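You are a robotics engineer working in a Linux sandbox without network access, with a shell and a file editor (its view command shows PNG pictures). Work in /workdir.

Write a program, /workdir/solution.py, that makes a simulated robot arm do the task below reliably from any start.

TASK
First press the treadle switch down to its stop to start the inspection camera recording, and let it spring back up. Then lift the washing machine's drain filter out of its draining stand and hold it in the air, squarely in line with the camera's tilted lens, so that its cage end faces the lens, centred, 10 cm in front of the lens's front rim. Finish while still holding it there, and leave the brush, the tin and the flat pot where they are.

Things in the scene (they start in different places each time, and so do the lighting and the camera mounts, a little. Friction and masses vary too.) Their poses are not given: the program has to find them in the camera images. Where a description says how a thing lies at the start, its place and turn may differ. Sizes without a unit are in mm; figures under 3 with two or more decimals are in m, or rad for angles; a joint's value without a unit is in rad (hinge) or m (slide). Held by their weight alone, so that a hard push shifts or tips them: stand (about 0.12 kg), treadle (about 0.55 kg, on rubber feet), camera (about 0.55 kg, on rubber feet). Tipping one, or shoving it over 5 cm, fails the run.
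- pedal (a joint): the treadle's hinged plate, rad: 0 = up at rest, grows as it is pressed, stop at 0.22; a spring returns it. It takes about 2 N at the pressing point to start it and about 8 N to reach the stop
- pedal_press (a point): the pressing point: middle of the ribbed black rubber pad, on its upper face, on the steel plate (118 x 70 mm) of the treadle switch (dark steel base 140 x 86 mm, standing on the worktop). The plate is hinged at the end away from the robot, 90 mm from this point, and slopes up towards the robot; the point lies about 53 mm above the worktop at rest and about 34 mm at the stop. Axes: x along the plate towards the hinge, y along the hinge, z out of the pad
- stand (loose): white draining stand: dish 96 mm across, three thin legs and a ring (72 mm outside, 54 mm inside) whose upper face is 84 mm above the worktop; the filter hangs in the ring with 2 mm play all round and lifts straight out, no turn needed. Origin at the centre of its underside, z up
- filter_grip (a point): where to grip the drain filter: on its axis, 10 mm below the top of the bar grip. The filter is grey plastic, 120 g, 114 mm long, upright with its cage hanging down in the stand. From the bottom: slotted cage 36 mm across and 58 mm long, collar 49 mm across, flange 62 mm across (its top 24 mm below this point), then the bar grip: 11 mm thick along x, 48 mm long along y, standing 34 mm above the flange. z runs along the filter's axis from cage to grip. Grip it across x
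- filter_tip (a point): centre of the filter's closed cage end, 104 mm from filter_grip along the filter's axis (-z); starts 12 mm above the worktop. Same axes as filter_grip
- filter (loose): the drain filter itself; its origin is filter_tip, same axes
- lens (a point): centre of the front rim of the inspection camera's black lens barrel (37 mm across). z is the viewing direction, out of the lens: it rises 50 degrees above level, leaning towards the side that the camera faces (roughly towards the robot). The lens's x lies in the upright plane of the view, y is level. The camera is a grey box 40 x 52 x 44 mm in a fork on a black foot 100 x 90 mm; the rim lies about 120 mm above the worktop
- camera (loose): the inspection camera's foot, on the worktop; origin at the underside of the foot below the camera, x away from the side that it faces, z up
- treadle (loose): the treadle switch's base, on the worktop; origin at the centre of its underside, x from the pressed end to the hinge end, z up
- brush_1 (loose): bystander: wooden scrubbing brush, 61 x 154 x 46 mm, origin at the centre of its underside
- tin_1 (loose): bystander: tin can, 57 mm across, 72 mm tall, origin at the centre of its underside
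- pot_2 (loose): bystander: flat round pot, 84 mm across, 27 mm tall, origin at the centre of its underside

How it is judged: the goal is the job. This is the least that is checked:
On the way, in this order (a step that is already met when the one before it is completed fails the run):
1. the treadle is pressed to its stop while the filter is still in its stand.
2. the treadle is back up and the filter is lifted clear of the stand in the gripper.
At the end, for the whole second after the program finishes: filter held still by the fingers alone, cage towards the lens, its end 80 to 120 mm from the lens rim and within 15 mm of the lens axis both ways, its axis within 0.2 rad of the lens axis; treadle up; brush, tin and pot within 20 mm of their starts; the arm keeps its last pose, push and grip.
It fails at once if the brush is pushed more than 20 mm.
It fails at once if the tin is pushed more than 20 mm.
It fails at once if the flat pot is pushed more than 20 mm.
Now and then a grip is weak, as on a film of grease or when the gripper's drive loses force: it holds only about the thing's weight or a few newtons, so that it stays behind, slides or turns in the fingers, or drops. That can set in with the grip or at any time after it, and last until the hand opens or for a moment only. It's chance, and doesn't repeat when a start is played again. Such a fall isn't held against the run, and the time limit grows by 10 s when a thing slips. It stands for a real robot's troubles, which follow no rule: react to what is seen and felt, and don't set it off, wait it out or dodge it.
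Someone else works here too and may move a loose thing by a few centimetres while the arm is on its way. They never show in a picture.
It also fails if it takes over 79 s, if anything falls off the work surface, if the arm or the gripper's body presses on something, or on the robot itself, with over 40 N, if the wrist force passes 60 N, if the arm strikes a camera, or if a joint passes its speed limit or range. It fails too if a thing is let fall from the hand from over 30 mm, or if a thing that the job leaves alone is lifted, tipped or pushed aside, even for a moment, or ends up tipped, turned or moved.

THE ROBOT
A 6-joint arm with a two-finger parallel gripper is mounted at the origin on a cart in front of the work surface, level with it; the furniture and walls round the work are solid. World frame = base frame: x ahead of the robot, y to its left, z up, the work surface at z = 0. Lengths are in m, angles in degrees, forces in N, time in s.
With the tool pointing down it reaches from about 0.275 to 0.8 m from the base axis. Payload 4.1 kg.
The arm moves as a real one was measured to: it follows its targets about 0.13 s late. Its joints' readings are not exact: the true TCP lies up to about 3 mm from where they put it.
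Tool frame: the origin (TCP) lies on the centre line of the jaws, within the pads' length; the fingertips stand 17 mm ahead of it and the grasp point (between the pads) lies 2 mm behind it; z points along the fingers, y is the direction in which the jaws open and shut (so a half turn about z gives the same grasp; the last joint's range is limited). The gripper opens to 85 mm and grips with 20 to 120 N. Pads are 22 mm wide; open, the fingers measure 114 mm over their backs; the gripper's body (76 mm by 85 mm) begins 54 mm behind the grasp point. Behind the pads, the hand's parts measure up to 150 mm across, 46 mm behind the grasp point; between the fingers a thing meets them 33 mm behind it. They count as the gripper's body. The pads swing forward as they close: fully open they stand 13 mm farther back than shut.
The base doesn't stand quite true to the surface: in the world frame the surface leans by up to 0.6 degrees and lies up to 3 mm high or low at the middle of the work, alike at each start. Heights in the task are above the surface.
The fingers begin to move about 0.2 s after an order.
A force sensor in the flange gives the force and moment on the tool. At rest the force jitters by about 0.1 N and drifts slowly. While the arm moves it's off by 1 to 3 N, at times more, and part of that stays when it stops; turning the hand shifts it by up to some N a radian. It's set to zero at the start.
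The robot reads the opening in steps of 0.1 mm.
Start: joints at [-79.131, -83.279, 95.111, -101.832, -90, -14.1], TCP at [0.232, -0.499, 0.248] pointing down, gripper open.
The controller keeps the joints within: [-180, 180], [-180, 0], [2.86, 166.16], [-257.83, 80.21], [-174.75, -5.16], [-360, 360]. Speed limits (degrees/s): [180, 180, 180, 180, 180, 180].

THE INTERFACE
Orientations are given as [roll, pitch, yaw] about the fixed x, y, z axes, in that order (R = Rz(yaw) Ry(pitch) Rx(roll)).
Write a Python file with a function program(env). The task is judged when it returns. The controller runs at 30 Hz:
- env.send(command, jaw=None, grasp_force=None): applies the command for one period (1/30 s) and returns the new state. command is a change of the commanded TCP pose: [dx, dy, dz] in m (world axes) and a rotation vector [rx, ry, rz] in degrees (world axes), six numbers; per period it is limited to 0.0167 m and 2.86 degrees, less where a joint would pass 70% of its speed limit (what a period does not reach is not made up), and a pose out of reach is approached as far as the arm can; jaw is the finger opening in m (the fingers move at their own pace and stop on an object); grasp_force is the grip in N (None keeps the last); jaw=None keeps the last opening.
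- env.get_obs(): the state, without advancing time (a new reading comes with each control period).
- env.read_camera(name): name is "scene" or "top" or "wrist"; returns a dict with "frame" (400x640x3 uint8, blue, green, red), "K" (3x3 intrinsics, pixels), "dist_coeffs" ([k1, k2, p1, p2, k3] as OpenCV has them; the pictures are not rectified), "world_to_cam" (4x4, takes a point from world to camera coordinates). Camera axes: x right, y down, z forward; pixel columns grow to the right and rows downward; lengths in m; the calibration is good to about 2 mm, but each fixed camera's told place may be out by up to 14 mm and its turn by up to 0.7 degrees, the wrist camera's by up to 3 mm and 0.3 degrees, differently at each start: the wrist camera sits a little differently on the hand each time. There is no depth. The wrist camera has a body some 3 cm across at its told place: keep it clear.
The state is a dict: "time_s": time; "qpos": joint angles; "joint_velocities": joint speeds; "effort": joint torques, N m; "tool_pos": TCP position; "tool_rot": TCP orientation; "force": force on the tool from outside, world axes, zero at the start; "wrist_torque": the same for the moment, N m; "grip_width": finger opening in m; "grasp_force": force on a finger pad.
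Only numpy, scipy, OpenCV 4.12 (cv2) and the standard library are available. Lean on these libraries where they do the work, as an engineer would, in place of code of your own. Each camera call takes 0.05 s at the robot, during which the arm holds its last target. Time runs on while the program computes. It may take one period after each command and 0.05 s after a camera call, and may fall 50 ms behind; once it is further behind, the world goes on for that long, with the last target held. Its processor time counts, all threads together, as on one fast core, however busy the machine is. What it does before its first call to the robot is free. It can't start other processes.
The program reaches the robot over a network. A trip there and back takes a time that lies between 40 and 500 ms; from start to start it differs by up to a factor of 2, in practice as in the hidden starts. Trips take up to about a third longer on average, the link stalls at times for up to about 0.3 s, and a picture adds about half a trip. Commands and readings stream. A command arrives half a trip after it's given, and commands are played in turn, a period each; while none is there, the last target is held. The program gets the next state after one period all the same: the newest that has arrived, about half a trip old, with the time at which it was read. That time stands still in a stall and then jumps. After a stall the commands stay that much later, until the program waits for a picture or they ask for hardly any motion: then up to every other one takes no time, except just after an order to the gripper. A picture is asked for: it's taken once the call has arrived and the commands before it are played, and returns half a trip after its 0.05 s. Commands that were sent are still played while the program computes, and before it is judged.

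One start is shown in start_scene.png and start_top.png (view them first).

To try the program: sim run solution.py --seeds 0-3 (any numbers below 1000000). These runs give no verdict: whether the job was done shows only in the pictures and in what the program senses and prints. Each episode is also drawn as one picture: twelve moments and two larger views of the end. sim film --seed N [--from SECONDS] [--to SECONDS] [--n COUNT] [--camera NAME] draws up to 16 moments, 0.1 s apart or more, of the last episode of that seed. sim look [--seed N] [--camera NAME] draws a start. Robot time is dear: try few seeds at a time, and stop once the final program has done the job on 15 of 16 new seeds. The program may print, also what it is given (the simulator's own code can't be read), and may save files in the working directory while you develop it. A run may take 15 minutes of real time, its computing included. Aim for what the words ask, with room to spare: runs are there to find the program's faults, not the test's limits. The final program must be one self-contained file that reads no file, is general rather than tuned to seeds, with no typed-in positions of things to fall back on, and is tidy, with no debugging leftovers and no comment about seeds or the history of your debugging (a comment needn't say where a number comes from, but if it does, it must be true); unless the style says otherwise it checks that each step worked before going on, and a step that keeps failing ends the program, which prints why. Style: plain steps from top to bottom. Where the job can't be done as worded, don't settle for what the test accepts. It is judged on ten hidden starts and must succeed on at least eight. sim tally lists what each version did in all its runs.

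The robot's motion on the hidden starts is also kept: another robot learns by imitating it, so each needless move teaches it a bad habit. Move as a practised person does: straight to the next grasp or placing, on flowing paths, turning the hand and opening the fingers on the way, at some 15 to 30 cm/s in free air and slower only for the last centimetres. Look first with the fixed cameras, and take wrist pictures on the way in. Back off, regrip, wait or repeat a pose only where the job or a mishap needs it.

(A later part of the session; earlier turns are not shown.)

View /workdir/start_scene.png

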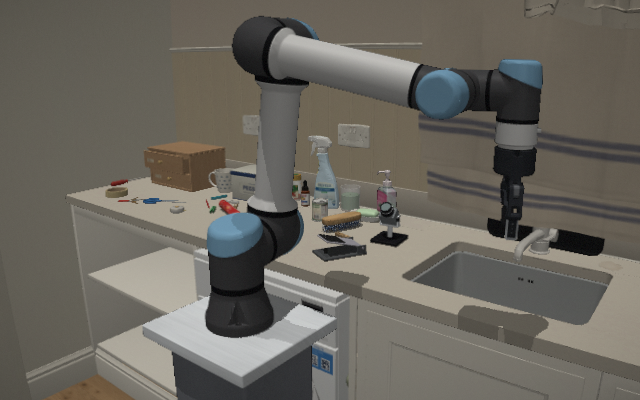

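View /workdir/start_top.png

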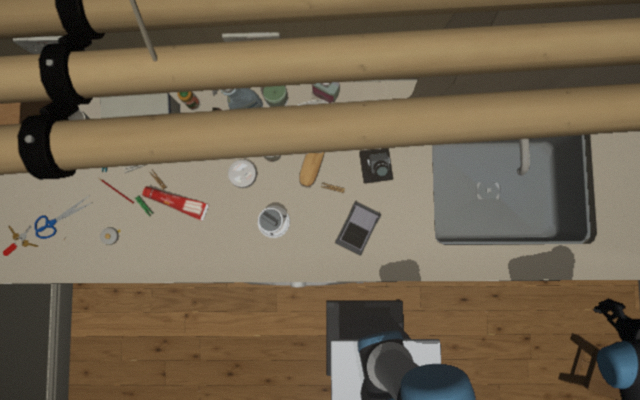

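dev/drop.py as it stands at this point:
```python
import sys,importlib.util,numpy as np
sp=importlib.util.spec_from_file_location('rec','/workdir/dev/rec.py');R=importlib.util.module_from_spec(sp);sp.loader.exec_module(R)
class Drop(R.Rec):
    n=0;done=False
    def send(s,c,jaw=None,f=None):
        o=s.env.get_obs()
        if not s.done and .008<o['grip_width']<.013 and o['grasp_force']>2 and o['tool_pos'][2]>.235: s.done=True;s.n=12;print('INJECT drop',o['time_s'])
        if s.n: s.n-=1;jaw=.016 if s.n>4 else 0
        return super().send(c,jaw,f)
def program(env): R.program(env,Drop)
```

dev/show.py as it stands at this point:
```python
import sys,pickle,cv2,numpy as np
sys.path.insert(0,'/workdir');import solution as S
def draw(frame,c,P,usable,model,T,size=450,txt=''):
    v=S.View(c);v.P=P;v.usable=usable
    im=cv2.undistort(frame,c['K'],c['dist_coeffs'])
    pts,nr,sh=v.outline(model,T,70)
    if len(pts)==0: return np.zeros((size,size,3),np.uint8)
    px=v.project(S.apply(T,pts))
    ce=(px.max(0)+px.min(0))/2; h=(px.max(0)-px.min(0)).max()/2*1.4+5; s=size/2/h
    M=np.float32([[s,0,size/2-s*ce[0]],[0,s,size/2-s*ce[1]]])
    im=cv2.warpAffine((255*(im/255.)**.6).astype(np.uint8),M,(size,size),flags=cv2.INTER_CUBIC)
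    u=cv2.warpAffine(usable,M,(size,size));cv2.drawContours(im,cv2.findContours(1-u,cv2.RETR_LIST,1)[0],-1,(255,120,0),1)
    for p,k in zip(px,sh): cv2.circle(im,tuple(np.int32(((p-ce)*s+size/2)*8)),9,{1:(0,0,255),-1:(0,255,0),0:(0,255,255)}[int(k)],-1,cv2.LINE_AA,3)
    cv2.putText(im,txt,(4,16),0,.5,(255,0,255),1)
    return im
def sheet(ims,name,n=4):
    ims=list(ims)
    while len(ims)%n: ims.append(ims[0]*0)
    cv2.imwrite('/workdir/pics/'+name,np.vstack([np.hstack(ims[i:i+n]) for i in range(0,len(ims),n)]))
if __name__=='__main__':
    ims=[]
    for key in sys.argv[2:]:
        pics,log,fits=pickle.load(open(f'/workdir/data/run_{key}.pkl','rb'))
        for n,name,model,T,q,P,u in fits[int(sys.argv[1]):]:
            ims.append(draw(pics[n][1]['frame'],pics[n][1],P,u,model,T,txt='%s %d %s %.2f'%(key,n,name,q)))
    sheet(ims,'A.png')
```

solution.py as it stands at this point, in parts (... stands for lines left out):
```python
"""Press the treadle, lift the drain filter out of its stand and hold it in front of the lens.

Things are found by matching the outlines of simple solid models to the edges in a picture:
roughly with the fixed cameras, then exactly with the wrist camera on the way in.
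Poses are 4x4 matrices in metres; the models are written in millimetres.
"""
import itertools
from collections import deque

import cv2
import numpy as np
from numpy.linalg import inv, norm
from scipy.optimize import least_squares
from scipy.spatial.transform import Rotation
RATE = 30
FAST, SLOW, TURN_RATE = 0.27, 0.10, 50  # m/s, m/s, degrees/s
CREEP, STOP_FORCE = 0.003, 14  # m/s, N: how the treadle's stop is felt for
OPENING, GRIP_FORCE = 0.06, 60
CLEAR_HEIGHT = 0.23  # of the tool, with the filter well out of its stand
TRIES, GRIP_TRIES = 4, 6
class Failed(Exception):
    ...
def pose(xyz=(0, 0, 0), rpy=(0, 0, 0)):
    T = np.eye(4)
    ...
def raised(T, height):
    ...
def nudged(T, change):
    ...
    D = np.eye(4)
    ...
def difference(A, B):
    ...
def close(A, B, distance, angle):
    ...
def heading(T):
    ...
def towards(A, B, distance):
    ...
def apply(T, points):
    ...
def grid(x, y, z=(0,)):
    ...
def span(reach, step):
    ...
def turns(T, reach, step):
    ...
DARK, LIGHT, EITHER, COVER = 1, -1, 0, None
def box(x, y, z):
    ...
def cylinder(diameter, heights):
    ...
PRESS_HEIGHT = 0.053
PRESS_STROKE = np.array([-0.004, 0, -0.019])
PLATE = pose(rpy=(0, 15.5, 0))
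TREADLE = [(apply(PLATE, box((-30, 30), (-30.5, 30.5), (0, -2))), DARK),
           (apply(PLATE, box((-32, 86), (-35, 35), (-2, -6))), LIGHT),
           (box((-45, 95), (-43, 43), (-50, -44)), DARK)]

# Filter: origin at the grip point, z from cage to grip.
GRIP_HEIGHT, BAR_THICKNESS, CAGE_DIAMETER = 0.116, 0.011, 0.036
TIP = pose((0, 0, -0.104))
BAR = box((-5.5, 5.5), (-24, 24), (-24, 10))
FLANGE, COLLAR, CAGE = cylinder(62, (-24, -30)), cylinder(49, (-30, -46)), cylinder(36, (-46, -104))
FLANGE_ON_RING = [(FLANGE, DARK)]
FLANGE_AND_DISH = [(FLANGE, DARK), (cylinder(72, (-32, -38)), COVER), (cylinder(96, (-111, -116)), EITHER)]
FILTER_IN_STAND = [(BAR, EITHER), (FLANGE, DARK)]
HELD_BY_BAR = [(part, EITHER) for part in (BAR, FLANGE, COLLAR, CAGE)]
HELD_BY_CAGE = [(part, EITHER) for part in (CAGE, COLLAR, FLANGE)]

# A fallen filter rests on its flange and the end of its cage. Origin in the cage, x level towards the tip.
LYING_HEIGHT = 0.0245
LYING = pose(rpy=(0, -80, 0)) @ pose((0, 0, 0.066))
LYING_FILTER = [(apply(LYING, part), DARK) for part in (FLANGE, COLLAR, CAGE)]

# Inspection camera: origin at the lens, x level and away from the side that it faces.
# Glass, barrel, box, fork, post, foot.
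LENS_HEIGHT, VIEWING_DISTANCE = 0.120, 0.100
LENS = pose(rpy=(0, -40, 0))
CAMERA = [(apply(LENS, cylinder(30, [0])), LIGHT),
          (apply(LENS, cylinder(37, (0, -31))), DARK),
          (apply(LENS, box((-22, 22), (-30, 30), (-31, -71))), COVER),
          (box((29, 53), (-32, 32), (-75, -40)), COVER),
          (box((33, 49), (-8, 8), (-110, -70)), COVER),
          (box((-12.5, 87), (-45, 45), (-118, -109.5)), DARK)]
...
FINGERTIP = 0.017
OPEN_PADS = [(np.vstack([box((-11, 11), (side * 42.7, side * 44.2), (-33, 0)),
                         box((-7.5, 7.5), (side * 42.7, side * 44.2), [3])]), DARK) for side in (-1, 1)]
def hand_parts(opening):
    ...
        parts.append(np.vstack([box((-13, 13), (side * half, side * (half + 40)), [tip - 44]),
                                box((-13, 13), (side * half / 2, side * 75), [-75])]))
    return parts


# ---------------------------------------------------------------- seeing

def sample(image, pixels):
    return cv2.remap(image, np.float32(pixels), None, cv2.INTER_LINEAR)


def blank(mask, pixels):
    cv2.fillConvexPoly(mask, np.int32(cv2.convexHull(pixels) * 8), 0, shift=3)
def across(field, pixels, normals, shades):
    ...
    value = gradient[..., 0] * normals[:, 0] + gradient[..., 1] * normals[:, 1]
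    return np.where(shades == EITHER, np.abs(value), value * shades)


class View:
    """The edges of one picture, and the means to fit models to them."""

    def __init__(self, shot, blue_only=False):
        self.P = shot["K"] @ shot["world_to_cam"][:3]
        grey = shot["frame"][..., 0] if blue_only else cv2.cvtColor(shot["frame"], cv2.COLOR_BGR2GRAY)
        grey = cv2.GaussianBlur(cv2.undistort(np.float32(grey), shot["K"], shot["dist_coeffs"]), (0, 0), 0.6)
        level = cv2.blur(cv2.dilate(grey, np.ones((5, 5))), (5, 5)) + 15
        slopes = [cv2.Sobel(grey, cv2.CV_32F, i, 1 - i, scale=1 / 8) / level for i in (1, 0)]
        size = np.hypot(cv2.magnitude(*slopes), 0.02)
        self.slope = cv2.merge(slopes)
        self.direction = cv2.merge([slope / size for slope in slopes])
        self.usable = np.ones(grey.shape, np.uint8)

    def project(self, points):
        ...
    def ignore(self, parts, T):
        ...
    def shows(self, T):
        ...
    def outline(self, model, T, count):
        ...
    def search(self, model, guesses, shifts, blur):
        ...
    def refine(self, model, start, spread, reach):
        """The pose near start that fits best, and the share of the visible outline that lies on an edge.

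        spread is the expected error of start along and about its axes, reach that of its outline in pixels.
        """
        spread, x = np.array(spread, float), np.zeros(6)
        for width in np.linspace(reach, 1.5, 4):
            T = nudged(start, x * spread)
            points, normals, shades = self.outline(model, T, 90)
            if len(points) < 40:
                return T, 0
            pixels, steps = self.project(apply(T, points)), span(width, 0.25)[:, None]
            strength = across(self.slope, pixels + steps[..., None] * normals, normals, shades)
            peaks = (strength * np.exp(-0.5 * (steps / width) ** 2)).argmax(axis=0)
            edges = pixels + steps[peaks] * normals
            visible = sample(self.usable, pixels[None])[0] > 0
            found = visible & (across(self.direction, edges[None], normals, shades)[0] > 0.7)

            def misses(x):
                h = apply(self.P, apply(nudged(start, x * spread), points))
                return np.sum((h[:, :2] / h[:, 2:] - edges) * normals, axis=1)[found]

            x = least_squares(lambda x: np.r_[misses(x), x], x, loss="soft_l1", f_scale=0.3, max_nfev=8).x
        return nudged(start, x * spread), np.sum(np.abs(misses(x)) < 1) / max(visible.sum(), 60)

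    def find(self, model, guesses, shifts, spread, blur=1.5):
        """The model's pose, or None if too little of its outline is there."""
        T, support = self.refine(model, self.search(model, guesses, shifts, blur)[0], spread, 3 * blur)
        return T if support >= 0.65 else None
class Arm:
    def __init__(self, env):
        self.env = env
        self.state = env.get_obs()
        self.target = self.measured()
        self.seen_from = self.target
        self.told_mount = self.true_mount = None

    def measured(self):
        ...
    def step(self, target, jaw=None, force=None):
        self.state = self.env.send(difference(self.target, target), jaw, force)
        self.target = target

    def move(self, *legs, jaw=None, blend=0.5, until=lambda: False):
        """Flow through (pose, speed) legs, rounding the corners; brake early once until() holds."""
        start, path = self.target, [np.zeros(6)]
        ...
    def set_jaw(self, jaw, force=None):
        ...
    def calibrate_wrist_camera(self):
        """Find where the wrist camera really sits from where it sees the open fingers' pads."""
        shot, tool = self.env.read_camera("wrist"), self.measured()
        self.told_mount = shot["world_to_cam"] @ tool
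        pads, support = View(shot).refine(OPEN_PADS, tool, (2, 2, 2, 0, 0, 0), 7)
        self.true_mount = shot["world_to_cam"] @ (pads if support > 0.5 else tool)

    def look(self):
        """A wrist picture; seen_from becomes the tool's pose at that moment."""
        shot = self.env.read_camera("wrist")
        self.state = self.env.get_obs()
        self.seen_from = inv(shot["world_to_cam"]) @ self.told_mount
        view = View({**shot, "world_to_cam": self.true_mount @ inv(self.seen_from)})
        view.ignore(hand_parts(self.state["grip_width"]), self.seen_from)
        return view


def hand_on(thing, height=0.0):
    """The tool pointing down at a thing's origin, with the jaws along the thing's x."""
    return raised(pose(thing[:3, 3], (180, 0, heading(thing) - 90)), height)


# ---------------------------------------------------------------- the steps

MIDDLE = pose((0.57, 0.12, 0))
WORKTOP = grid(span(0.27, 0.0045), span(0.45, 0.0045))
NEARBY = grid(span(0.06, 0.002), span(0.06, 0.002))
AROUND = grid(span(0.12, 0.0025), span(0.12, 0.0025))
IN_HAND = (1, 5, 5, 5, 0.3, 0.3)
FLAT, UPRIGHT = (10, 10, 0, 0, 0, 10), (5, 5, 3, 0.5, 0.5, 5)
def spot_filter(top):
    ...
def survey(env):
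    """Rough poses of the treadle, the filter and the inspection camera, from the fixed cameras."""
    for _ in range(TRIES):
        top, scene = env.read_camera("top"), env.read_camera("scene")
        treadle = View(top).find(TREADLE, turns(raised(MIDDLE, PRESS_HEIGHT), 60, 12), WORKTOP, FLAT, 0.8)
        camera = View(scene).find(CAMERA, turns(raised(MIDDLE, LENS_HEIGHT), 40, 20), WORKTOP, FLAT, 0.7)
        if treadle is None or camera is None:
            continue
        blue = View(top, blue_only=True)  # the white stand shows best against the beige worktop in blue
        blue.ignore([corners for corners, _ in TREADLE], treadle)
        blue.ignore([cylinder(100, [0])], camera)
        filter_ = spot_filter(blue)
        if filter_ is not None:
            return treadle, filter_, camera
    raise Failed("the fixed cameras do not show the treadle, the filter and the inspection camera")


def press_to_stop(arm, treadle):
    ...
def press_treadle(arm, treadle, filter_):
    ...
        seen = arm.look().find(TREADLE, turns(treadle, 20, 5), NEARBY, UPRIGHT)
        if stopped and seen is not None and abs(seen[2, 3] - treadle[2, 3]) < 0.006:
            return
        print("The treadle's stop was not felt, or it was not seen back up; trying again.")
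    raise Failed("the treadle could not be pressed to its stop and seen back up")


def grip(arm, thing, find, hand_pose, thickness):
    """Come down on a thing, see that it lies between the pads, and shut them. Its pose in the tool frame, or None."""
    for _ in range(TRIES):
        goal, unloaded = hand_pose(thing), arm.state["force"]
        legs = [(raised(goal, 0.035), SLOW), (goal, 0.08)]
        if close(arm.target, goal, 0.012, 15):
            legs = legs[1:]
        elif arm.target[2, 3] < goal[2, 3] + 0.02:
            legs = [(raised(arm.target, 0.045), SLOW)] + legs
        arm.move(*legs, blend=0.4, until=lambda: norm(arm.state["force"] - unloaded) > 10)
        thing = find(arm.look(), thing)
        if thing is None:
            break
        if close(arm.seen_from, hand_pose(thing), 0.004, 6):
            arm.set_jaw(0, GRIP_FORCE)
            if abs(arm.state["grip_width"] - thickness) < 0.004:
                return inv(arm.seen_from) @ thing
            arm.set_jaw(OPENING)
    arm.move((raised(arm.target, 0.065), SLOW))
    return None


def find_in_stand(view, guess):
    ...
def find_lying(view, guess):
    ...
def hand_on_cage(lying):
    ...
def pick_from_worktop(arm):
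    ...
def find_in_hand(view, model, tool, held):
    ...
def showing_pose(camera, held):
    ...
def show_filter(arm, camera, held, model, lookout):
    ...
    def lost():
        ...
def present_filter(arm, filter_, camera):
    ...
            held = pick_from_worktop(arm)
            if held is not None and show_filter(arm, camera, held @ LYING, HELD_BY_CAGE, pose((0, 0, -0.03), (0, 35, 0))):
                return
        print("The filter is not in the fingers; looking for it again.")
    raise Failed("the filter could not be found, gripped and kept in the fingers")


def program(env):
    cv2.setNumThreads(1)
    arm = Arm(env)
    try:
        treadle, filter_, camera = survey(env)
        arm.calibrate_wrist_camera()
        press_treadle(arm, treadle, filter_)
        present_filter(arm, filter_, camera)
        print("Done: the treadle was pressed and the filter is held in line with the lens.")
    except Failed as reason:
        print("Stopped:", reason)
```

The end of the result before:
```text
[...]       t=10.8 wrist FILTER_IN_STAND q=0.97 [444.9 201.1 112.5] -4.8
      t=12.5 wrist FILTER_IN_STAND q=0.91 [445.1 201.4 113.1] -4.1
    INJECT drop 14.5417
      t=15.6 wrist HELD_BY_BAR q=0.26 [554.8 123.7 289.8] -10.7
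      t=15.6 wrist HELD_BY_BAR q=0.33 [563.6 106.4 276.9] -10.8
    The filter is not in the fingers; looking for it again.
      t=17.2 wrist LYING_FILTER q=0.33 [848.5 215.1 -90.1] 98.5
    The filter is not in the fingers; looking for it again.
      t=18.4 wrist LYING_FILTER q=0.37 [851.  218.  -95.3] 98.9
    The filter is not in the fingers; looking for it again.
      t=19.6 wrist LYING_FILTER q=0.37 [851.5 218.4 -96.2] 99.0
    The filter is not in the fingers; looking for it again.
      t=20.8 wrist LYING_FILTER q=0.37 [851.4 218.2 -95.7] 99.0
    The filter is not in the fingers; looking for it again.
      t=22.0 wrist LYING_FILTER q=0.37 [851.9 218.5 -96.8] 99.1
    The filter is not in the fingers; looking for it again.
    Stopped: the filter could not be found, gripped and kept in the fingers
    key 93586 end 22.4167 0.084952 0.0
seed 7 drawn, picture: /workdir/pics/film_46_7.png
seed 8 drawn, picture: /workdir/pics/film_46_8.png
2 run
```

```bash
cd /workdir; python3 - <<'E'
import pickle,cv2,numpy as np
ims=[]
for k in('73052','93586'):
    p=pickle.load(open(f'data/run_{k}.pkl','rb'))[0]
    ims.append(np.hstack([p[-5][1]['frame'],p[-1][1]['frame']]))
cv2.imwrite('pics/A.png',cv2.resize(np.vstack(ims),None,fx=1.4,fy=1.4))
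E
```

View /workdir/pics/A.png

View /workdir/pics/film_46_7.png

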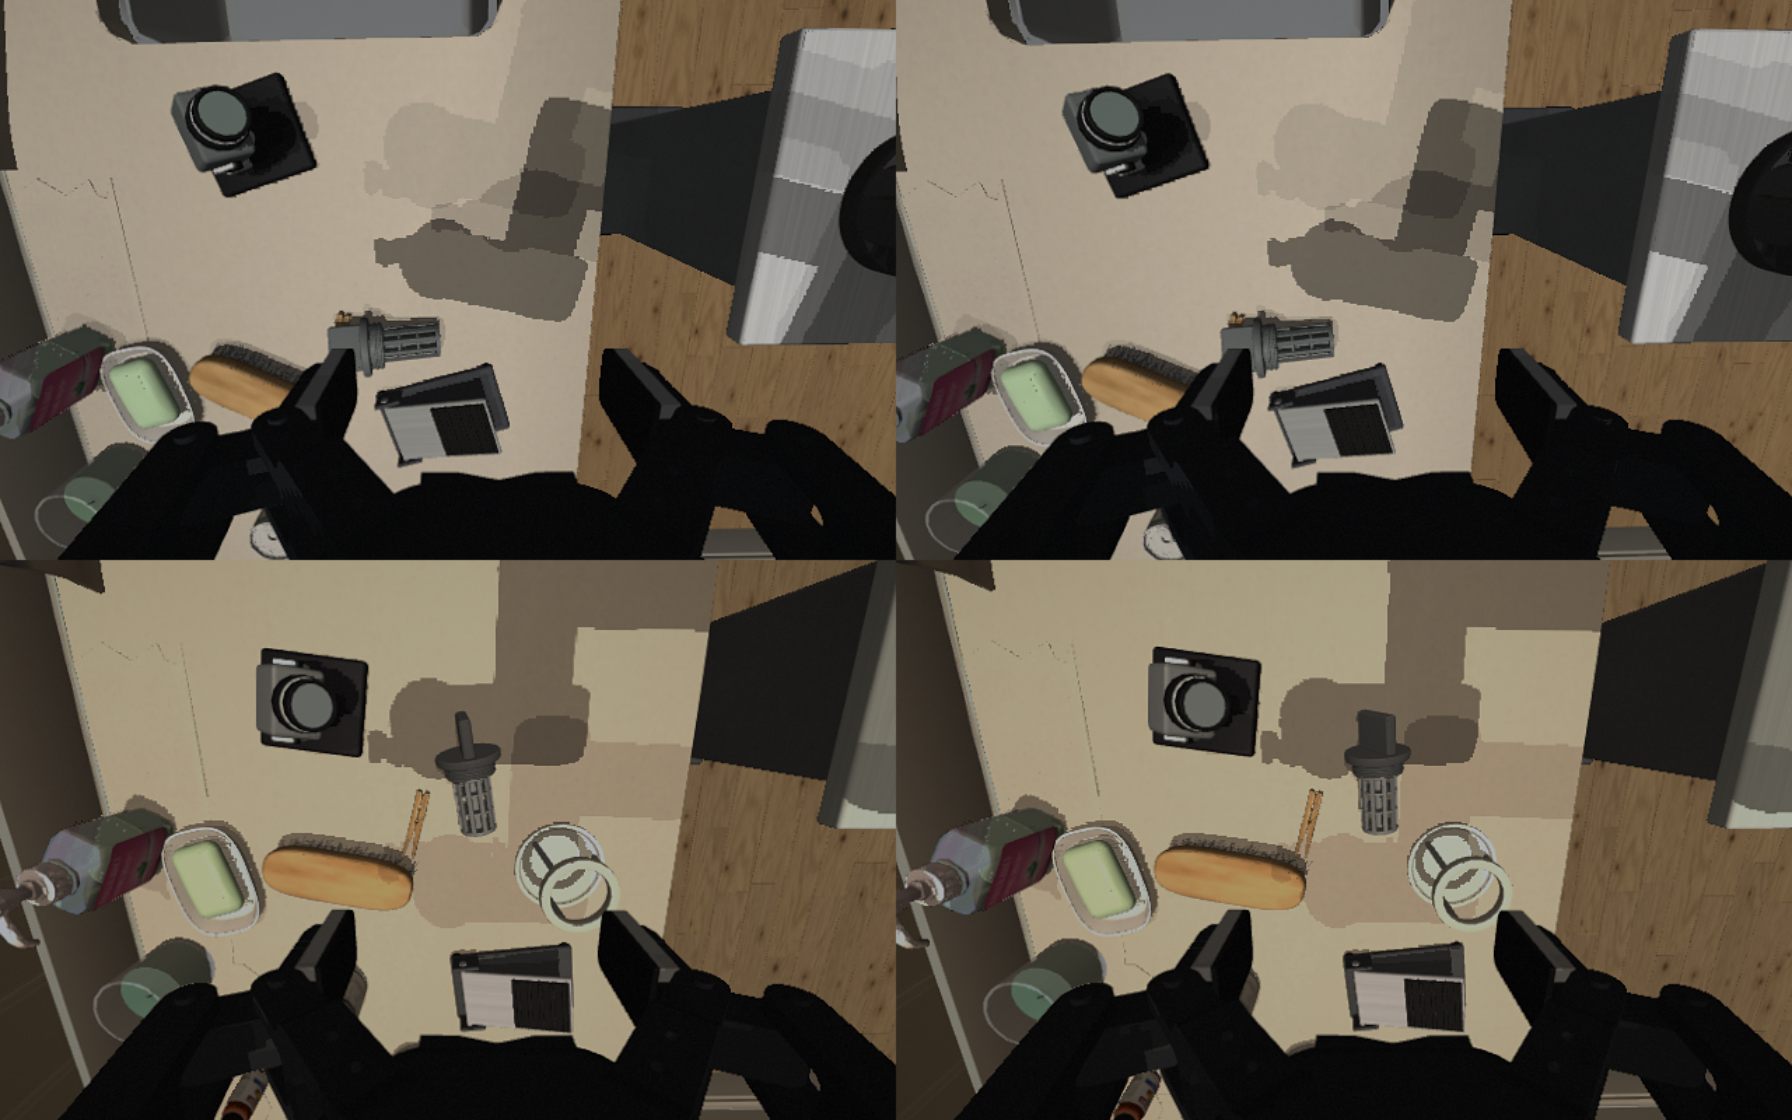

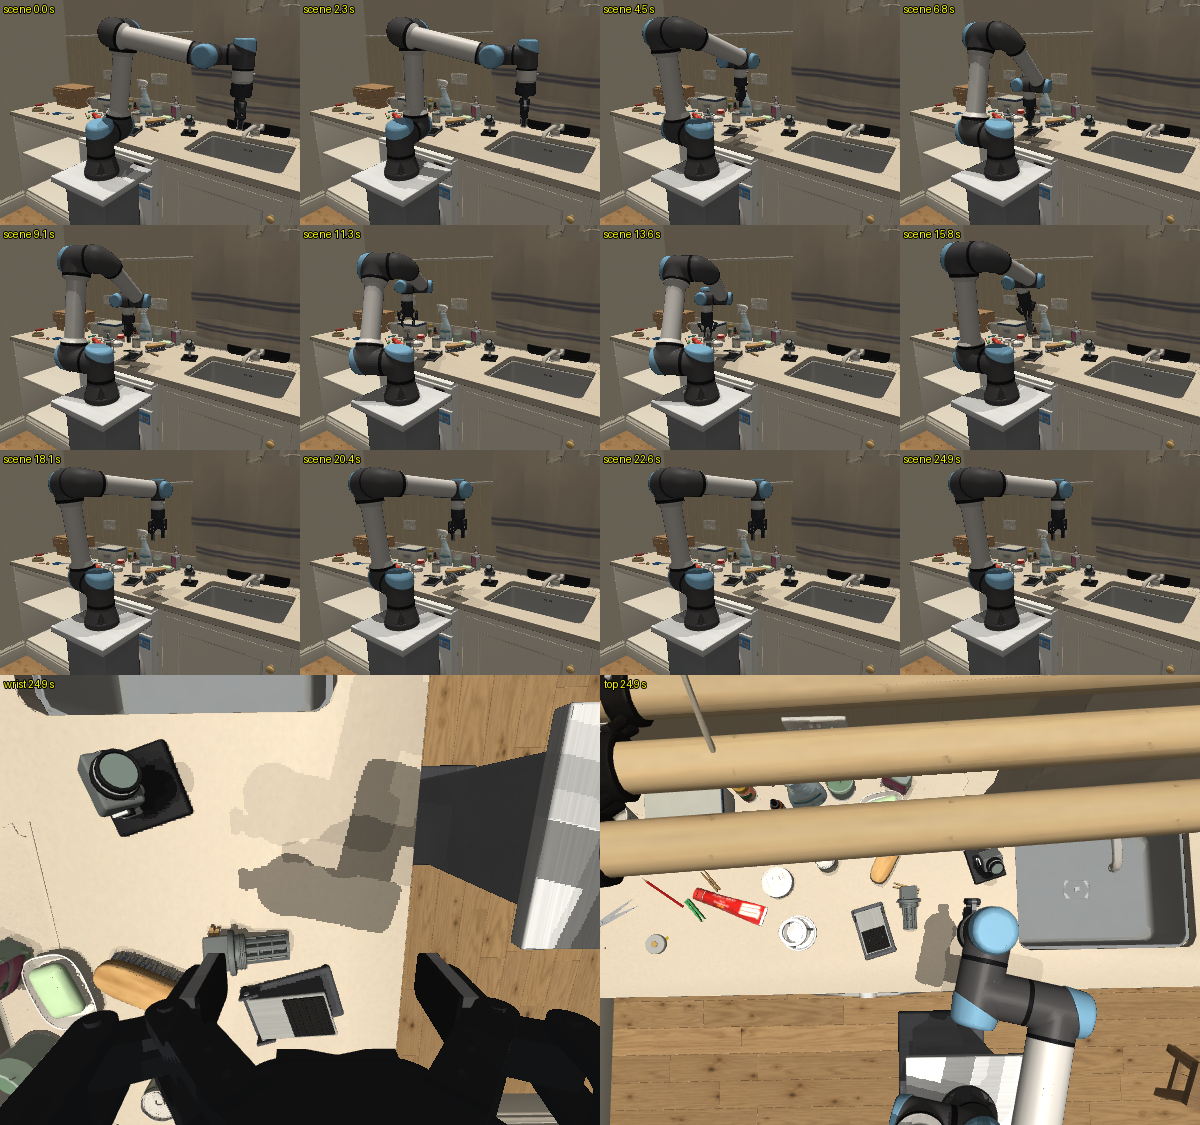

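```bash
cd /workdir; python3 - <<'E'
import pickle,cv2,numpy as np
ims=[]
for k in('73052','93586'):
    p=pickle.load(open(f'data/run_{k}.pkl','rb'))[0]
    f=np.float32(p[-1][1]['frame']);g=cv2.GaussianBlur(f,(0,0),.8)
    c=(g[...,0]+5)/(g[...,2]+5)
    y,x=(245,280) if k=='73052' else (160,345)
    z=cv2.resize((255*(f[y-55:y+55,x-55:x+55]/255)**.6).astype(np.uint8),(600,600),interpolation=cv2.INTER_CUBIC)
    ims.append(np.hstack([cv2.resize(cv2.cvtColor(np.uint8(np.clip((c-.5)*380,0,255)),8),None,fx=1.5,fy=1.5),z]))
cv2.imwrite('pics/A.png',np.vstack(ims))
E
```

View /workdir/pics/A.png

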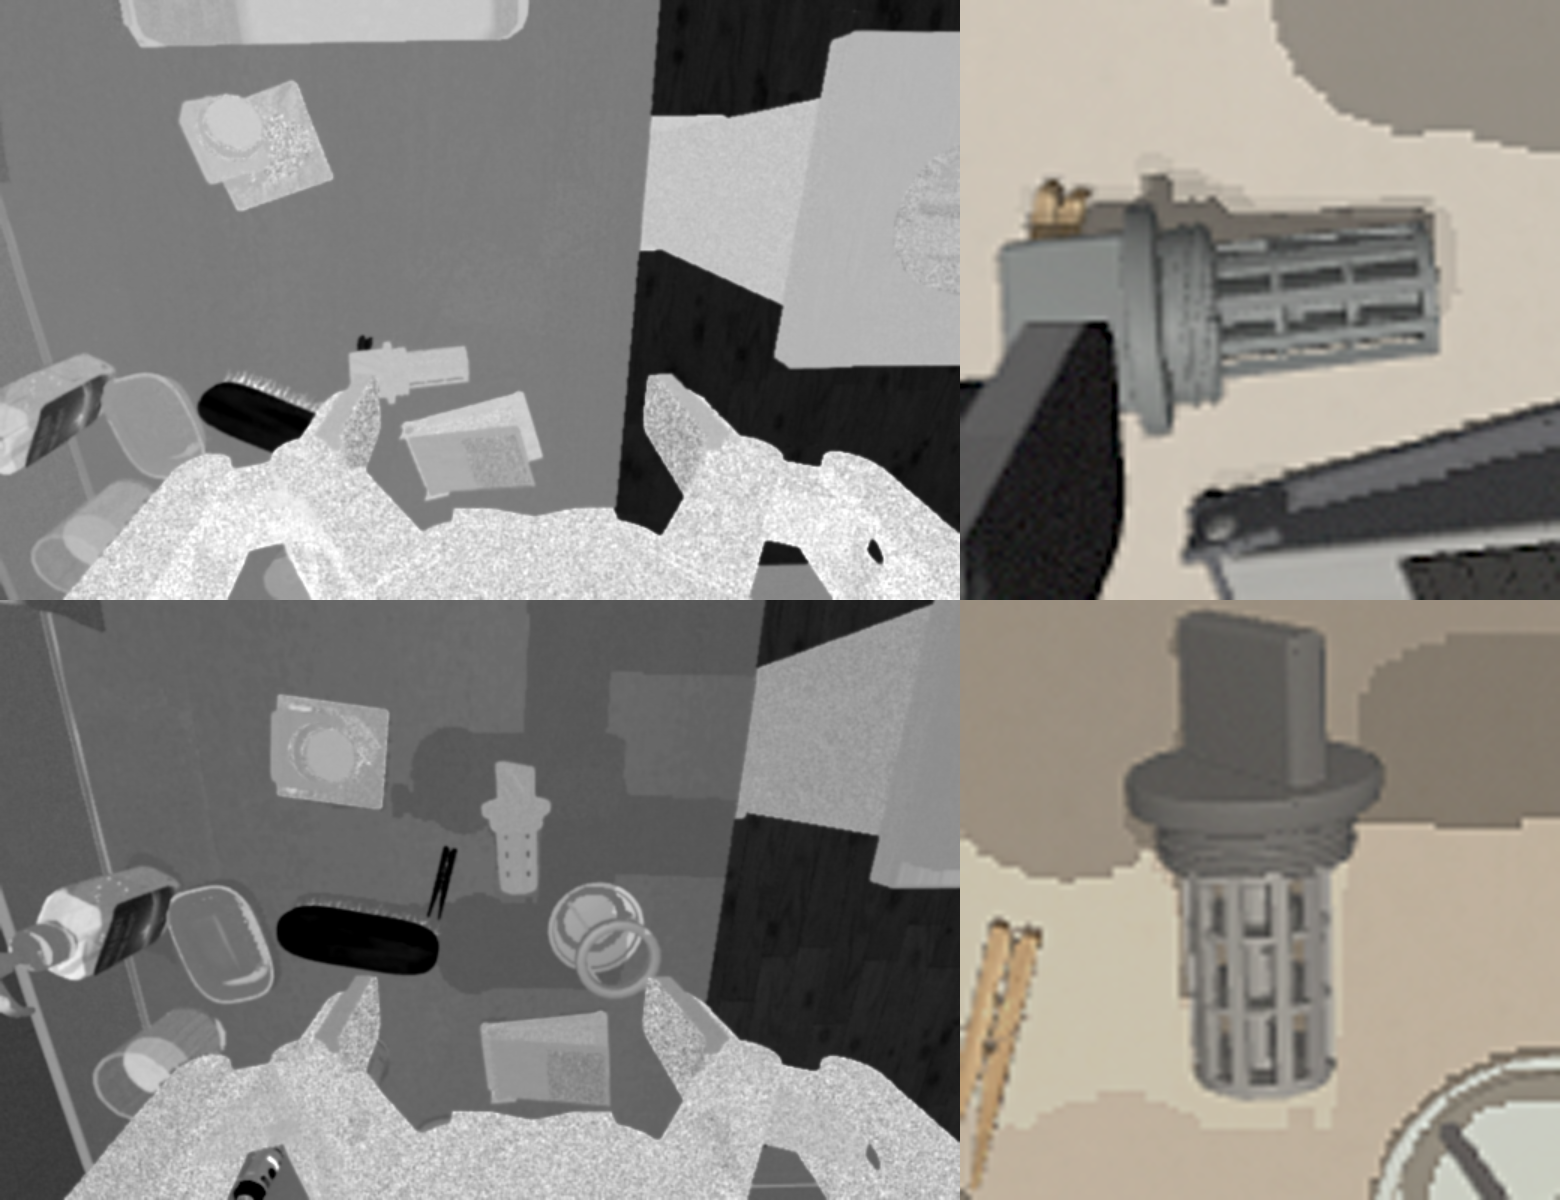

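```bash
cd /workdir; python3 - <<'E'
s=open('solution.py').read()
def rep(a,b):
    global s
    assert s.count(a)==1,(a,s.count(a)); s=s.replace(a,b)
rep('''def sample(image''','''def brightness(frame):
    return cv2.cvtColor(frame, cv2.COLOR_BGR2GRAY)


def blueness(frame):
    """Shows the white stand best against the beige worktop."""
    return frame[..., 0]


def warmth(frame):
    """Red over blue: grey things are dark against the beige worktop, and shadows hardly show."""
    return 150 * (frame[..., 2] + 10) / (frame[..., 0] + 10)


def sample(image''')
rep('''shot, blue_only=False):''','shot, channel=brightness):')
rep('''        grey = shot["frame"][..., 0] if blue_only else cv2.cvtColor(shot["frame"], cv2.COLOR_BGR2GRAY)
        grey = cv2.GaussianBlur(cv2.undistort(np.float32(grey), shot["K"], shot["dist_coeffs"]), (0, 0), 0.6)
''','''        grey = cv2.undistort(channel(np.float32(shot["frame"])), shot["K"], shot["dist_coeffs"])
        grey = cv2.GaussianBlur(grey, (0, 0), 0.6)
''')
rep("View(top, blue_only=True)  # the white stand shows best against the beige worktop in blue","View(top, blueness)")
rep('''            x = least_squares(lambda x: np.r_[misses(x), x], x, loss="soft_l1", f_scale=0.3, max_nfev=8).x
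''','''            x = least_squares(lambda x: np.r_[np.arcsinh(2 * misses(x)) / 2, x], x, max_nfev=8).x
''')
rep("def look(self):","def look(self, channel=brightness):")
rep('inv(self.seen_from)})','inv(self.seen_from)}, channel)')
rep("LYING_FILTER = [(apply(LYING, part), DARK) for part in (FLANGE, COLLAR, CAGE)]","""CORE = [(cylinder(44, (-16, -44)), COVER), (cylinder(31, (-40, -60)), COVER)]
SIDE_ON = CORE + [(part, DARK) for part in (FLANGE, COLLAR, CAGE)]
LYING_FILTER = [(apply(LYING, part), shade) for part, shade in SIDE_ON]""")
open('solution.py','w').write(s)
E
cat > dev/off.py <<'E'
import sys,pickle,time;sys.path.insert(0,'/workdir');sys.path.insert(0,'/workdir/dev');import solution as S
from solution import *
from show import draw,sheet
np.set_printoptions(precision=1,suppress=True,linewidth=150)
K=np.array([1000,1000,1000,1,1,1])
def arm_of(key):
    pics=pickle.load(open(f'/workdir/data/run_{key}.pkl','rb'))[0]
    class E:
        i=2
        def get_obs(s): return pics[s.i][2]
        def read_camera(s,n): return pics[s.i][1]
    e=E();a=Arm(e);a.calibrate_wrist_camera()
    def look(i,ch=brightness):
        e.i=i;v=a.look(ch);v.draw=lambda m,T,t='':draw(pics[i][1]['frame'],pics[i][1],v.P,v.usable,m,T,txt=t);return v
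    return a,look,pics
E
cat > dev/c6.py <<'E'
from off import *
ims=[]
for k in('73052','93586'):
    a,look,pics=arm_of(k)
    for i in(-5,-1):
        v=look(i,warmth);below=pose((*a.seen_from[:2,3],LYING_HEIGHT));t=time.time()
        T,sc=v.search(LYING_FILTER,turns(below,180,12),grid(span(.24,.004),span(.24,.004)),2)
        T,q=v.refine(LYING_FILTER,T,(5,5,5,0,5,5),6);print(T[:3,3]*1000,Rotation.from_matrix(T[:3,:3]).as_euler('xyz',True),sc,q,time.time()-t)
        ims.append(v.draw(LYING_FILTER,T))
for k in('06396','07448','12330','92446','06700','02927','63548'):
    a,look,pics=arm_of(k);n=len(pics)-(3 if k=='02927' else 2)
    v=look(n-1);f=find_in_stand(v,a.seen_from@pose(rpy=(180,0,0))@pose(rpy=(0,0,90)));held=inv(a.seen_from)@f
    print(k,'grip',held[:3,3]*1000)
    for ch in(brightness,warmth):
      for i in(n,n+1):
        v=look(i,ch);T,q=v.refine(HELD_BY_BAR,a.seen_from@held,IN_HAND,3);print('   ',ch.__name__,difference(held,inv(a.seen_from)@T)*K,round(q,2))
        if k in('02927','06700','63548','06396') and ch is brightness: ims.append(v.draw(HELD_BY_BAR,T))
sheet(ims,'A.png')
E
python3 dev/c6.py
```

View /workdir/pics/A.png

```text
[524.1 146.3  21.4] [  -0.    -0.9 -177.2] 0.17329781 0.924812030075188 0.2202444076538086
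[524.4 146.7  20.6] [  -0.    -0.6 -177.4] 0.1767664 0.9253731343283582 0.20399713516235352
[538.7 117.6  20.9] [-0.  -0.7 99.3] 0.16007762 0.96 0.20216846466064453
[526.8 116.1  21.8] [ 0.  -0.4 94.2] 0.22071397 0.9444444444444444 0.1827225685119629
06396 grip [-0.4  0.2  0.8]
    brightness [ 0.1 -0.1 -2.  -0.   0.4 -0.1] 0.7
    brightness [ 0.1 -0.2 -1.5 -0.1  0.3 -0.1] 0.71
    warmth [ 0.2 -0.  -1.7  0.   0.1  0. ] 0.65
    warmth [ 0.3 -0.1 -1.7  0.  -0.   0. ] 0.51
07448 grip [-0.7  0.4  1.7]
    brightness [-0.4 -0.4 -1.2 -0.1  0.6 -0.2] 0.9
    brightness [-0.3 -0.4 -1.3 -0.1  0.6 -0.2] 0.89
    warmth [-0.2 -0.2 -1.2  0.   0.4 -0. ] 0.67
    warmth [-0.3 -0.2 -1.3  0.1  0.5 -0. ] 0.55
12330 grip [-0.9 -0.3  1.8]
    brightness [-0.1  0.4 -1.8 -0.2  0.5 -0.1] 0.88
    brightness [-0.3  0.3 -0.8 -0.2  0.4 -0.1] 0.82
    warmth [ 0.1  0.5 -1.6 -0.1  0.1 -0. ] 0.64
    warmth [-0.   0.5 -1.1 -0.   0.1 -0. ] 0.61
92446 grip [0.  0.1 0.9]
    brightness [ 0.  -0.  -1.8 -0.1  0.6 -0.1] 0.87
    brightness [-0.1 -0.  -1.4 -0.2  0.6 -0.1] 0.9
    warmth [ 0.1  0.1 -1.6  0.   0.4  0. ] 0.67
    warmth [ 0.1  0.2 -1.9  0.   0.5 -0. ] 0.51
06700 grip [-0.1  0.1  0.8]
    brightness [ 0.1 -0.1 -1.1 -0.2  0.2 -0.1] 0.81
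    brightness [ 0.2 -0.1 -2.9 -0.1  0.4 -0.1] 0.8
    warmth [ 0.1 -0.  -2.  -0.1  0.2 -0. ] 0.65
    warmth [-0.1  0.1 -1.   0.   0.2 -0. ] 0.54
02927 grip [-0.3 -0.2  0.8]
    brightness [-0.1  0.2 -1.3 -0.2  0.5 -0.1] 0.83
    brightness [-0.1  0.1 -3.1 -0.2  0.8 -0.1] 0.79
    warmth [-0.2  0.4 -0.6 -0.1  0.3 -0. ] 0.6
    warmth [-0.4  0.4 -0.8 -0.1  0.4 -0. ] 0.52
63548 grip [-0.2 -0.   1.4]
    brightness [-0.9  0.5 -0.6 -0.   0.8 -0.2] 0.82
    brightness [-0.5  0.3 -0.6 -0.1  0.7 -0.1] 0.82
    warmth [ 0.   0.2 -1.2  0.1  0.3 -0. ] 0.67
    warmth [-0.   0.2 -0.8  0.1  0.2 -0. ] 0.54
```

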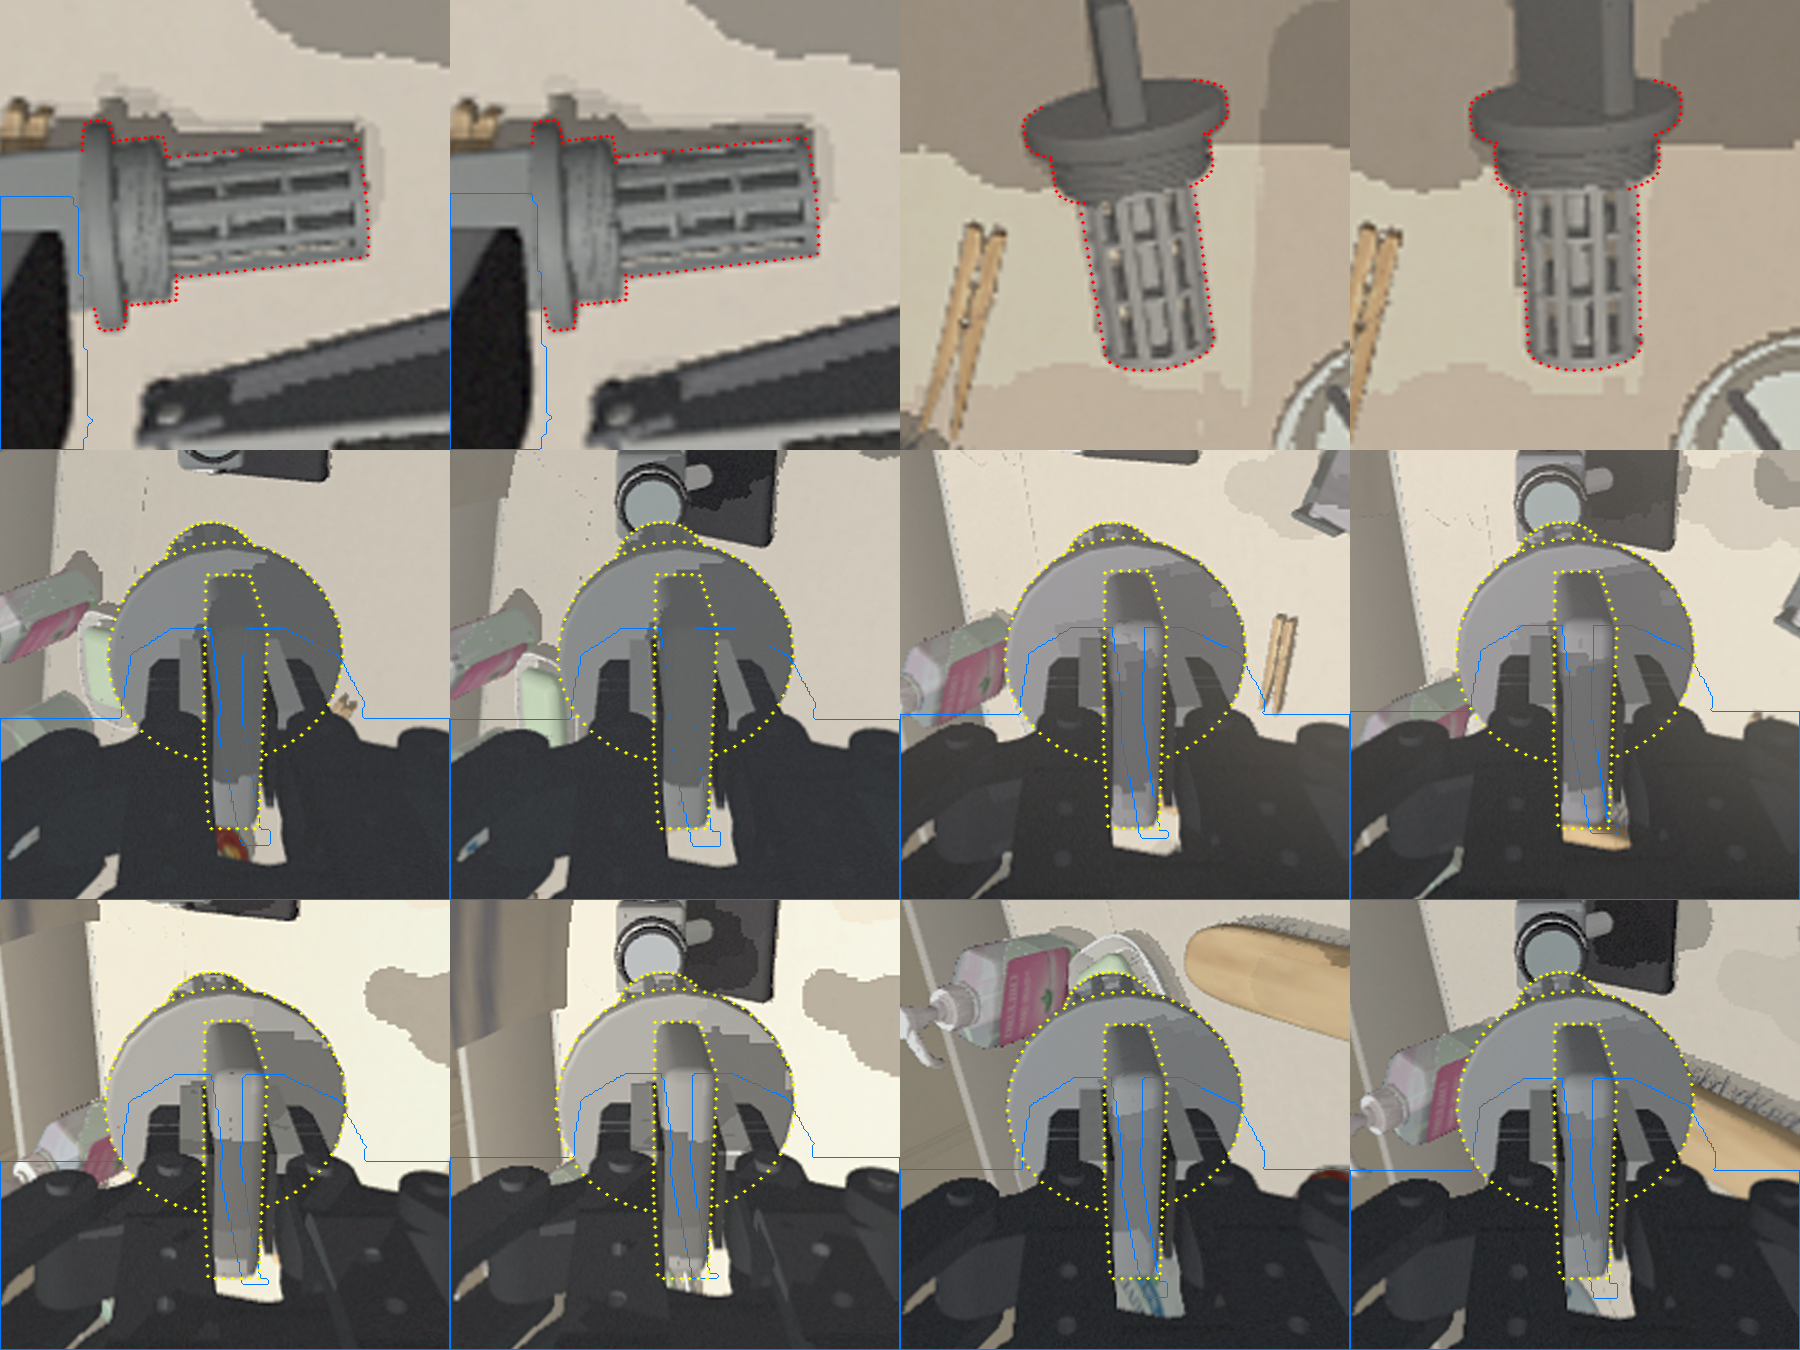

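```bash
cd /workdir; python3 - <<'E'
s=open('solution.py').read()
def rep(a,b):
    global s
    assert s.count(a)==1,(a,s.count(a)); s=s.replace(a,b)
a=s.index("def grip(arm");b=s.index("def program(env)")
s=s[:a]+'''def find_in_stand(arm, guess):
    """The filter in its stand, where it may also sit high after falling back."""
    view = arm.look()
    flange, _ = view.search(FLANGE_ON_RING, [guess, raised(guess, 0.012)], NEARBY, 1.5)
    shifts = grid(span(0.004, 0.002), span(0.004, 0.002), span(0.012, 0.004))
    return view.find(FILTER_IN_STAND, turns(flange, 90, 6), shifts, UPRIGHT, 1.0)


def find_lying(arm, guess):
    return arm.look(warmth).find(LYING_FILTER, turns(guess, 30, 6), NEARBY, UPRIGHT)


def search_worktop(arm, place):
    """Look down over a place for the fallen filter, then come close above it. Its pose, or None."""
    arm.move((pose((*place[:2, 3], 0.30), (180, 0, 0)), FAST), jaw=OPENING)
    guesses = turns(pose((*place[:2, 3], LYING_HEIGHT)), 180, 10)
    lying = arm.look(warmth).find(LYING_FILTER, guesses, grid(span(0.2, 0.004), span(0.28, 0.004)), UPRIGHT, 2)
    if lying is None:
        return None
    arm.move((raised(hand_on_cage(lying), 0.14), FAST))
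    return find_lying(arm, lying)


# The two ways to hold the filter: how it is found, where the hand goes, the thickness between the pads,
# the filter's frame within the found one, its model in the hand, and the lookout: the tool's pose,
# relative to its final one, from which the wrist camera sees the lens past the filter.
Hold = namedtuple("Hold", "find hand thickness frame model lookout")
BY_BAR = Hold(find_in_stand, hand_on, 0.011, pose(), HELD_BY_BAR, pose((-0.05, 0, -0.03)))
BY_CAGE = Hold(find_lying, hand_on_cage, 0.036, LYING, HELD_BY_CAGE, pose((0, 0, -0.03), (0, 35, 0)))


def grip(arm, thing, hold):
    """Come down on the filter, see that it is between the pads, and shut them. Its pose in the tool frame, or None."""
    for _ in range(TRIES):
        goal, unloaded = hold.hand(thing), arm.state["force"]
        legs = [(raised(goal, 0.035), 0.14), (goal, 0.08)]
        if close(arm.target, goal, 0.012, 15):
            legs = legs[1:]
        elif arm.target[2, 3] < goal[2, 3] + 0.02:
            legs = [(raised(arm.target, 0.045), SLOW)] + legs
        arm.move(*legs, blend=0.4, until=lambda: norm(arm.state["force"] - unloaded) > 10)
        thing = hold.find(arm, thing)
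        if thing is None:
            break
        if close(arm.seen_from, hold.hand(thing), 0.004, 6):
            arm.set_jaw(0, GRIP_FORCE)
            if abs(arm.state["grip_width"] - hold.thickness) < 0.004:
                return inv(arm.seen_from) @ thing @ hold.frame
            arm.set_jaw(OPENING)
    arm.move((raised(arm.target, 0.065), SLOW))
    return None


def find_in_hand(view, model, tool, held):
    """The filter's pose in the tool frame, allowing that it has slid or turned between the pads."""
    kept, kept_support = view.refine(model, tool @ held, IN_HAND, 3)
    guesses = [tool @ pose(rpy=(0, angle, 0)) @ held for angle in span(40, 4)]
    shifts = grid(span(0.014, 0.002), [0], np.arange(-0.008, 0.03, 0.002)) @ tool[:3, :3].T
    moved, moved_support = view.refine(model, view.search(model, guesses, shifts, 1.2)[0], IN_HAND, 3)
    if max(kept_support, moved_support) < 0.5:
        return None
    return inv(tool) @ (moved if moved_support > kept_support + 0.08 else kept)


def showing_pose(camera, held):
    """The tool pose that puts the held filter on the lens axis, its tip at the viewing distance."""
    return camera @ LENS @ pose((0, 0, VIEWING_DISTANCE)) @ inv(held @ TIP)


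def show_filter(arm, camera, held, hold):
    """Lift the filter and carry it to the lens until it is seen in line and still. False if it leaves the fingers."""
    def lost():
        return arm.state["grip_width"] < hold.thickness - 0.005

    clear = raised(arm.target, CLEAR_HEIGHT - arm.target[2, 3])
    arm.move((clear, 0.18), (showing_pose(camera, held) @ hold.lookout, FAST), until=lost)
    for _ in range(2 * TRIES):
        if lost():
            return False
        view = arm.look()
        now = find_in_hand(view, hold.model, arm.seen_from, held)
        if now is None:
            continue
        still, held = close(held, now, 0.003, 2), now
        view.ignore([corners for corners, _ in hold.model], arm.seen_from @ held)
        seen = view.find(CAMERA, turns(camera, 20, 10), AROUND, UPRIGHT) if view.shows(camera) else camera
        if seen is None:
            arm.move((raised(showing_pose(camera, held) @ hold.lookout, 0.05), SLOW), until=lost)
            continue
        camera, goal = seen, showing_pose(seen, held)
        if not close(arm.seen_from @ held @ TIP, goal @ held @ TIP, 0.005, 3):
            arm.move((goal, 0.12), until=lost)
        elif still and not lost():
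            return True
    raise Failed("the filter could not be seen to stay in line with the lens")


def present_filter(arm, filter_, camera):
    """Take the filter from its stand to the lens; if it slips away, find it and take it from there."""
    place = filter_
    for _ in range(GRIP_TRIES):
        at_stand, seen = norm(difference(place, filter_)[:2]) < 0.04, None
        if at_stand:
            arm.move((hand_on(filter_, 0.065), FAST), jaw=OPENING)
            seen = find_in_stand(arm, filter_)
        if seen is not None:
            filter_, hold = seen, BY_BAR
        else:
            seen, hold = search_worktop(arm, place), BY_CAGE
        if seen is None:
            print("The filter is not in sight; looking elsewhere.")
            place = towards(camera, filter_, 0.12) if at_stand else filter_
            continue
        held = grip(arm, seen, hold)
        if held is not None and show_filter(arm, camera, held, hold):
            return
        print("The filter was not gripped, or slipped from the fingers; trying again.")
        place = seen if held is None else arm.last_held_at
    raise Failed("the filter could not be found, gripped and kept in the fingers")


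'''+s[b:]
rep("import itertools\nfrom collections import deque","from collections import deque, namedtuple")
rep("GRIP_HEIGHT, BAR_THICKNESS, CAGE_DIAMETER = 0.116, 0.011, 0.036","GRIP_HEIGHT = 0.116")
rep('''        self.target = target

''','''        self.target = target
        if self.state["grasp_force"] > 0.5:
            self.last_held_at = self.measured()

''')
rep('''        self.target = self.measured()
        self.seen_from = self.target
''','''        self.target = self.seen_from = self.last_held_at = self.measured()
''')
rep('''heading(thing) - 90)), height)
''','''heading(thing) - 90)), height)


def hand_on_cage(lying):
    """The tool pointing down at the fallen filter's cage, with the wrist camera over its tip."""
    return raised(pose(lying[:3, 3], (180, 0, heading(lying))), 0.005)
''')
rep('''CORE = [(cylinder(44, (-16, -44)), COVER), (cylinder(31, (-40, -60)), COVER)]
SIDE_ON = CORE + [(part, DARK) for part in (FLANGE, COLLAR, CAGE)]
LYING_FILTER = [(apply(LYING, part), shade) for part, shade in SIDE_ON]''','''JOINTS = cylinder(44, (-16, -44)), cylinder(31, (-40, -60))  # cover the edges where its parts meet
LYING_FILTER = ([(apply(LYING, part), COVER) for part in JOINTS]
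                + [(apply(LYING, part), DARK) for part in (FLANGE, COLLAR, CAGE)])''')
open('solution.py','w').write(s)
E
sim run dev/drop.py --seeds 7-9 | grep -v -e OPEN_PADS
```

```text
seed 7: ran (2.5 s, 0.53 s of it while the program computed)
  peaks (forces smoothed over 0.04 s; joint_speed as a share of its limit): {'wrist_N': 0.02, 'joint_speed': 0.0}
  printed:
      t=0.2 top TREADLE q=0.92 [464.8 230.7  53. ] 16.3
      t=0.6 scene CAMERA q=0.94 [614.2 -86.5 120. ] 17.9
    Traceback (most recent call last):
      File "/workdir/dev/rec.py", line 22, in program
        try: S.program(r)
             ~~~~~~~~~^^^
      File "/workdir/solution.py", line 559, in program
        treadle, filter_, camera = survey(env)
                                   ~~~~~~^^^^^
      File "/workdir/solution.py", line 390, in survey
        blue = View(top, blueness)
    TypeError: program.<locals>.ini() takes 2 positional arguments but 3 were given
    
    key 73052 end 1.1083 0.085396 0.0
seed 8: ran (2.47 s, 0.61 s of it while the program computed)
  peaks (forces smoothed over 0.04 s; joint_speed as a share of its limit): {'wrist_N': 0.02, 'joint_speed': 0.0}
  printed:
      t=0.2 top TREADLE q=0.89 [468.2 334.5  53. ] 5.7
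      t=0.5 scene CAMERA q=0.98 [688.   42.4 120. ] -10.9
    Traceback (most recent call last):
      File "/workdir/dev/rec.py", line 22, in program
        try: S.program(r)
             ~~~~~~~~~^^^
      File "/workdir/solution.py", line 559, in program
        treadle, filter_, camera = survey(env)
                                   ~~~~~~^^^^^
      File "/workdir/solution.py", line 390, in survey
        blue = View(top, blueness)
    TypeError: program.<locals>.ini() takes 2 positional arguments but 3 were given
    
    key 93586 end 1.1 0.085396 0.0
seed 9: ran (2.38 s, 0.48 s of it while the program computed)
  peaks (forces smoothed over 0.04 s; joint_speed as a share of its limit): {'wrist_N': 0.02, 'joint_speed': 0.0}
  printed:
      t=0.2 top TREADLE q=0.93 [442.  123.1  53. ] 15.3
      t=0.5 scene CAMERA q=0.95 [689.4   2.1 120. ] -9.8
    Traceback (most recent call last):
      File "/workdir/dev/rec.py", line 22, in program
        try: S.program(r)
             ~~~~~~~~~^^^
      File "/workdir/solution.py", line 559, in program
        treadle, filter_, camera = survey(env)
                                   ~~~~~~^^^^^
      File "/workdir/solution.py", line 390, in survey
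        blue = View(top, blueness)
    TypeError: program.<locals>.ini() takes 2 positional arguments but 3 were given
    
    key 08000 end 1.0083 0.085396 0.0
3 run
```

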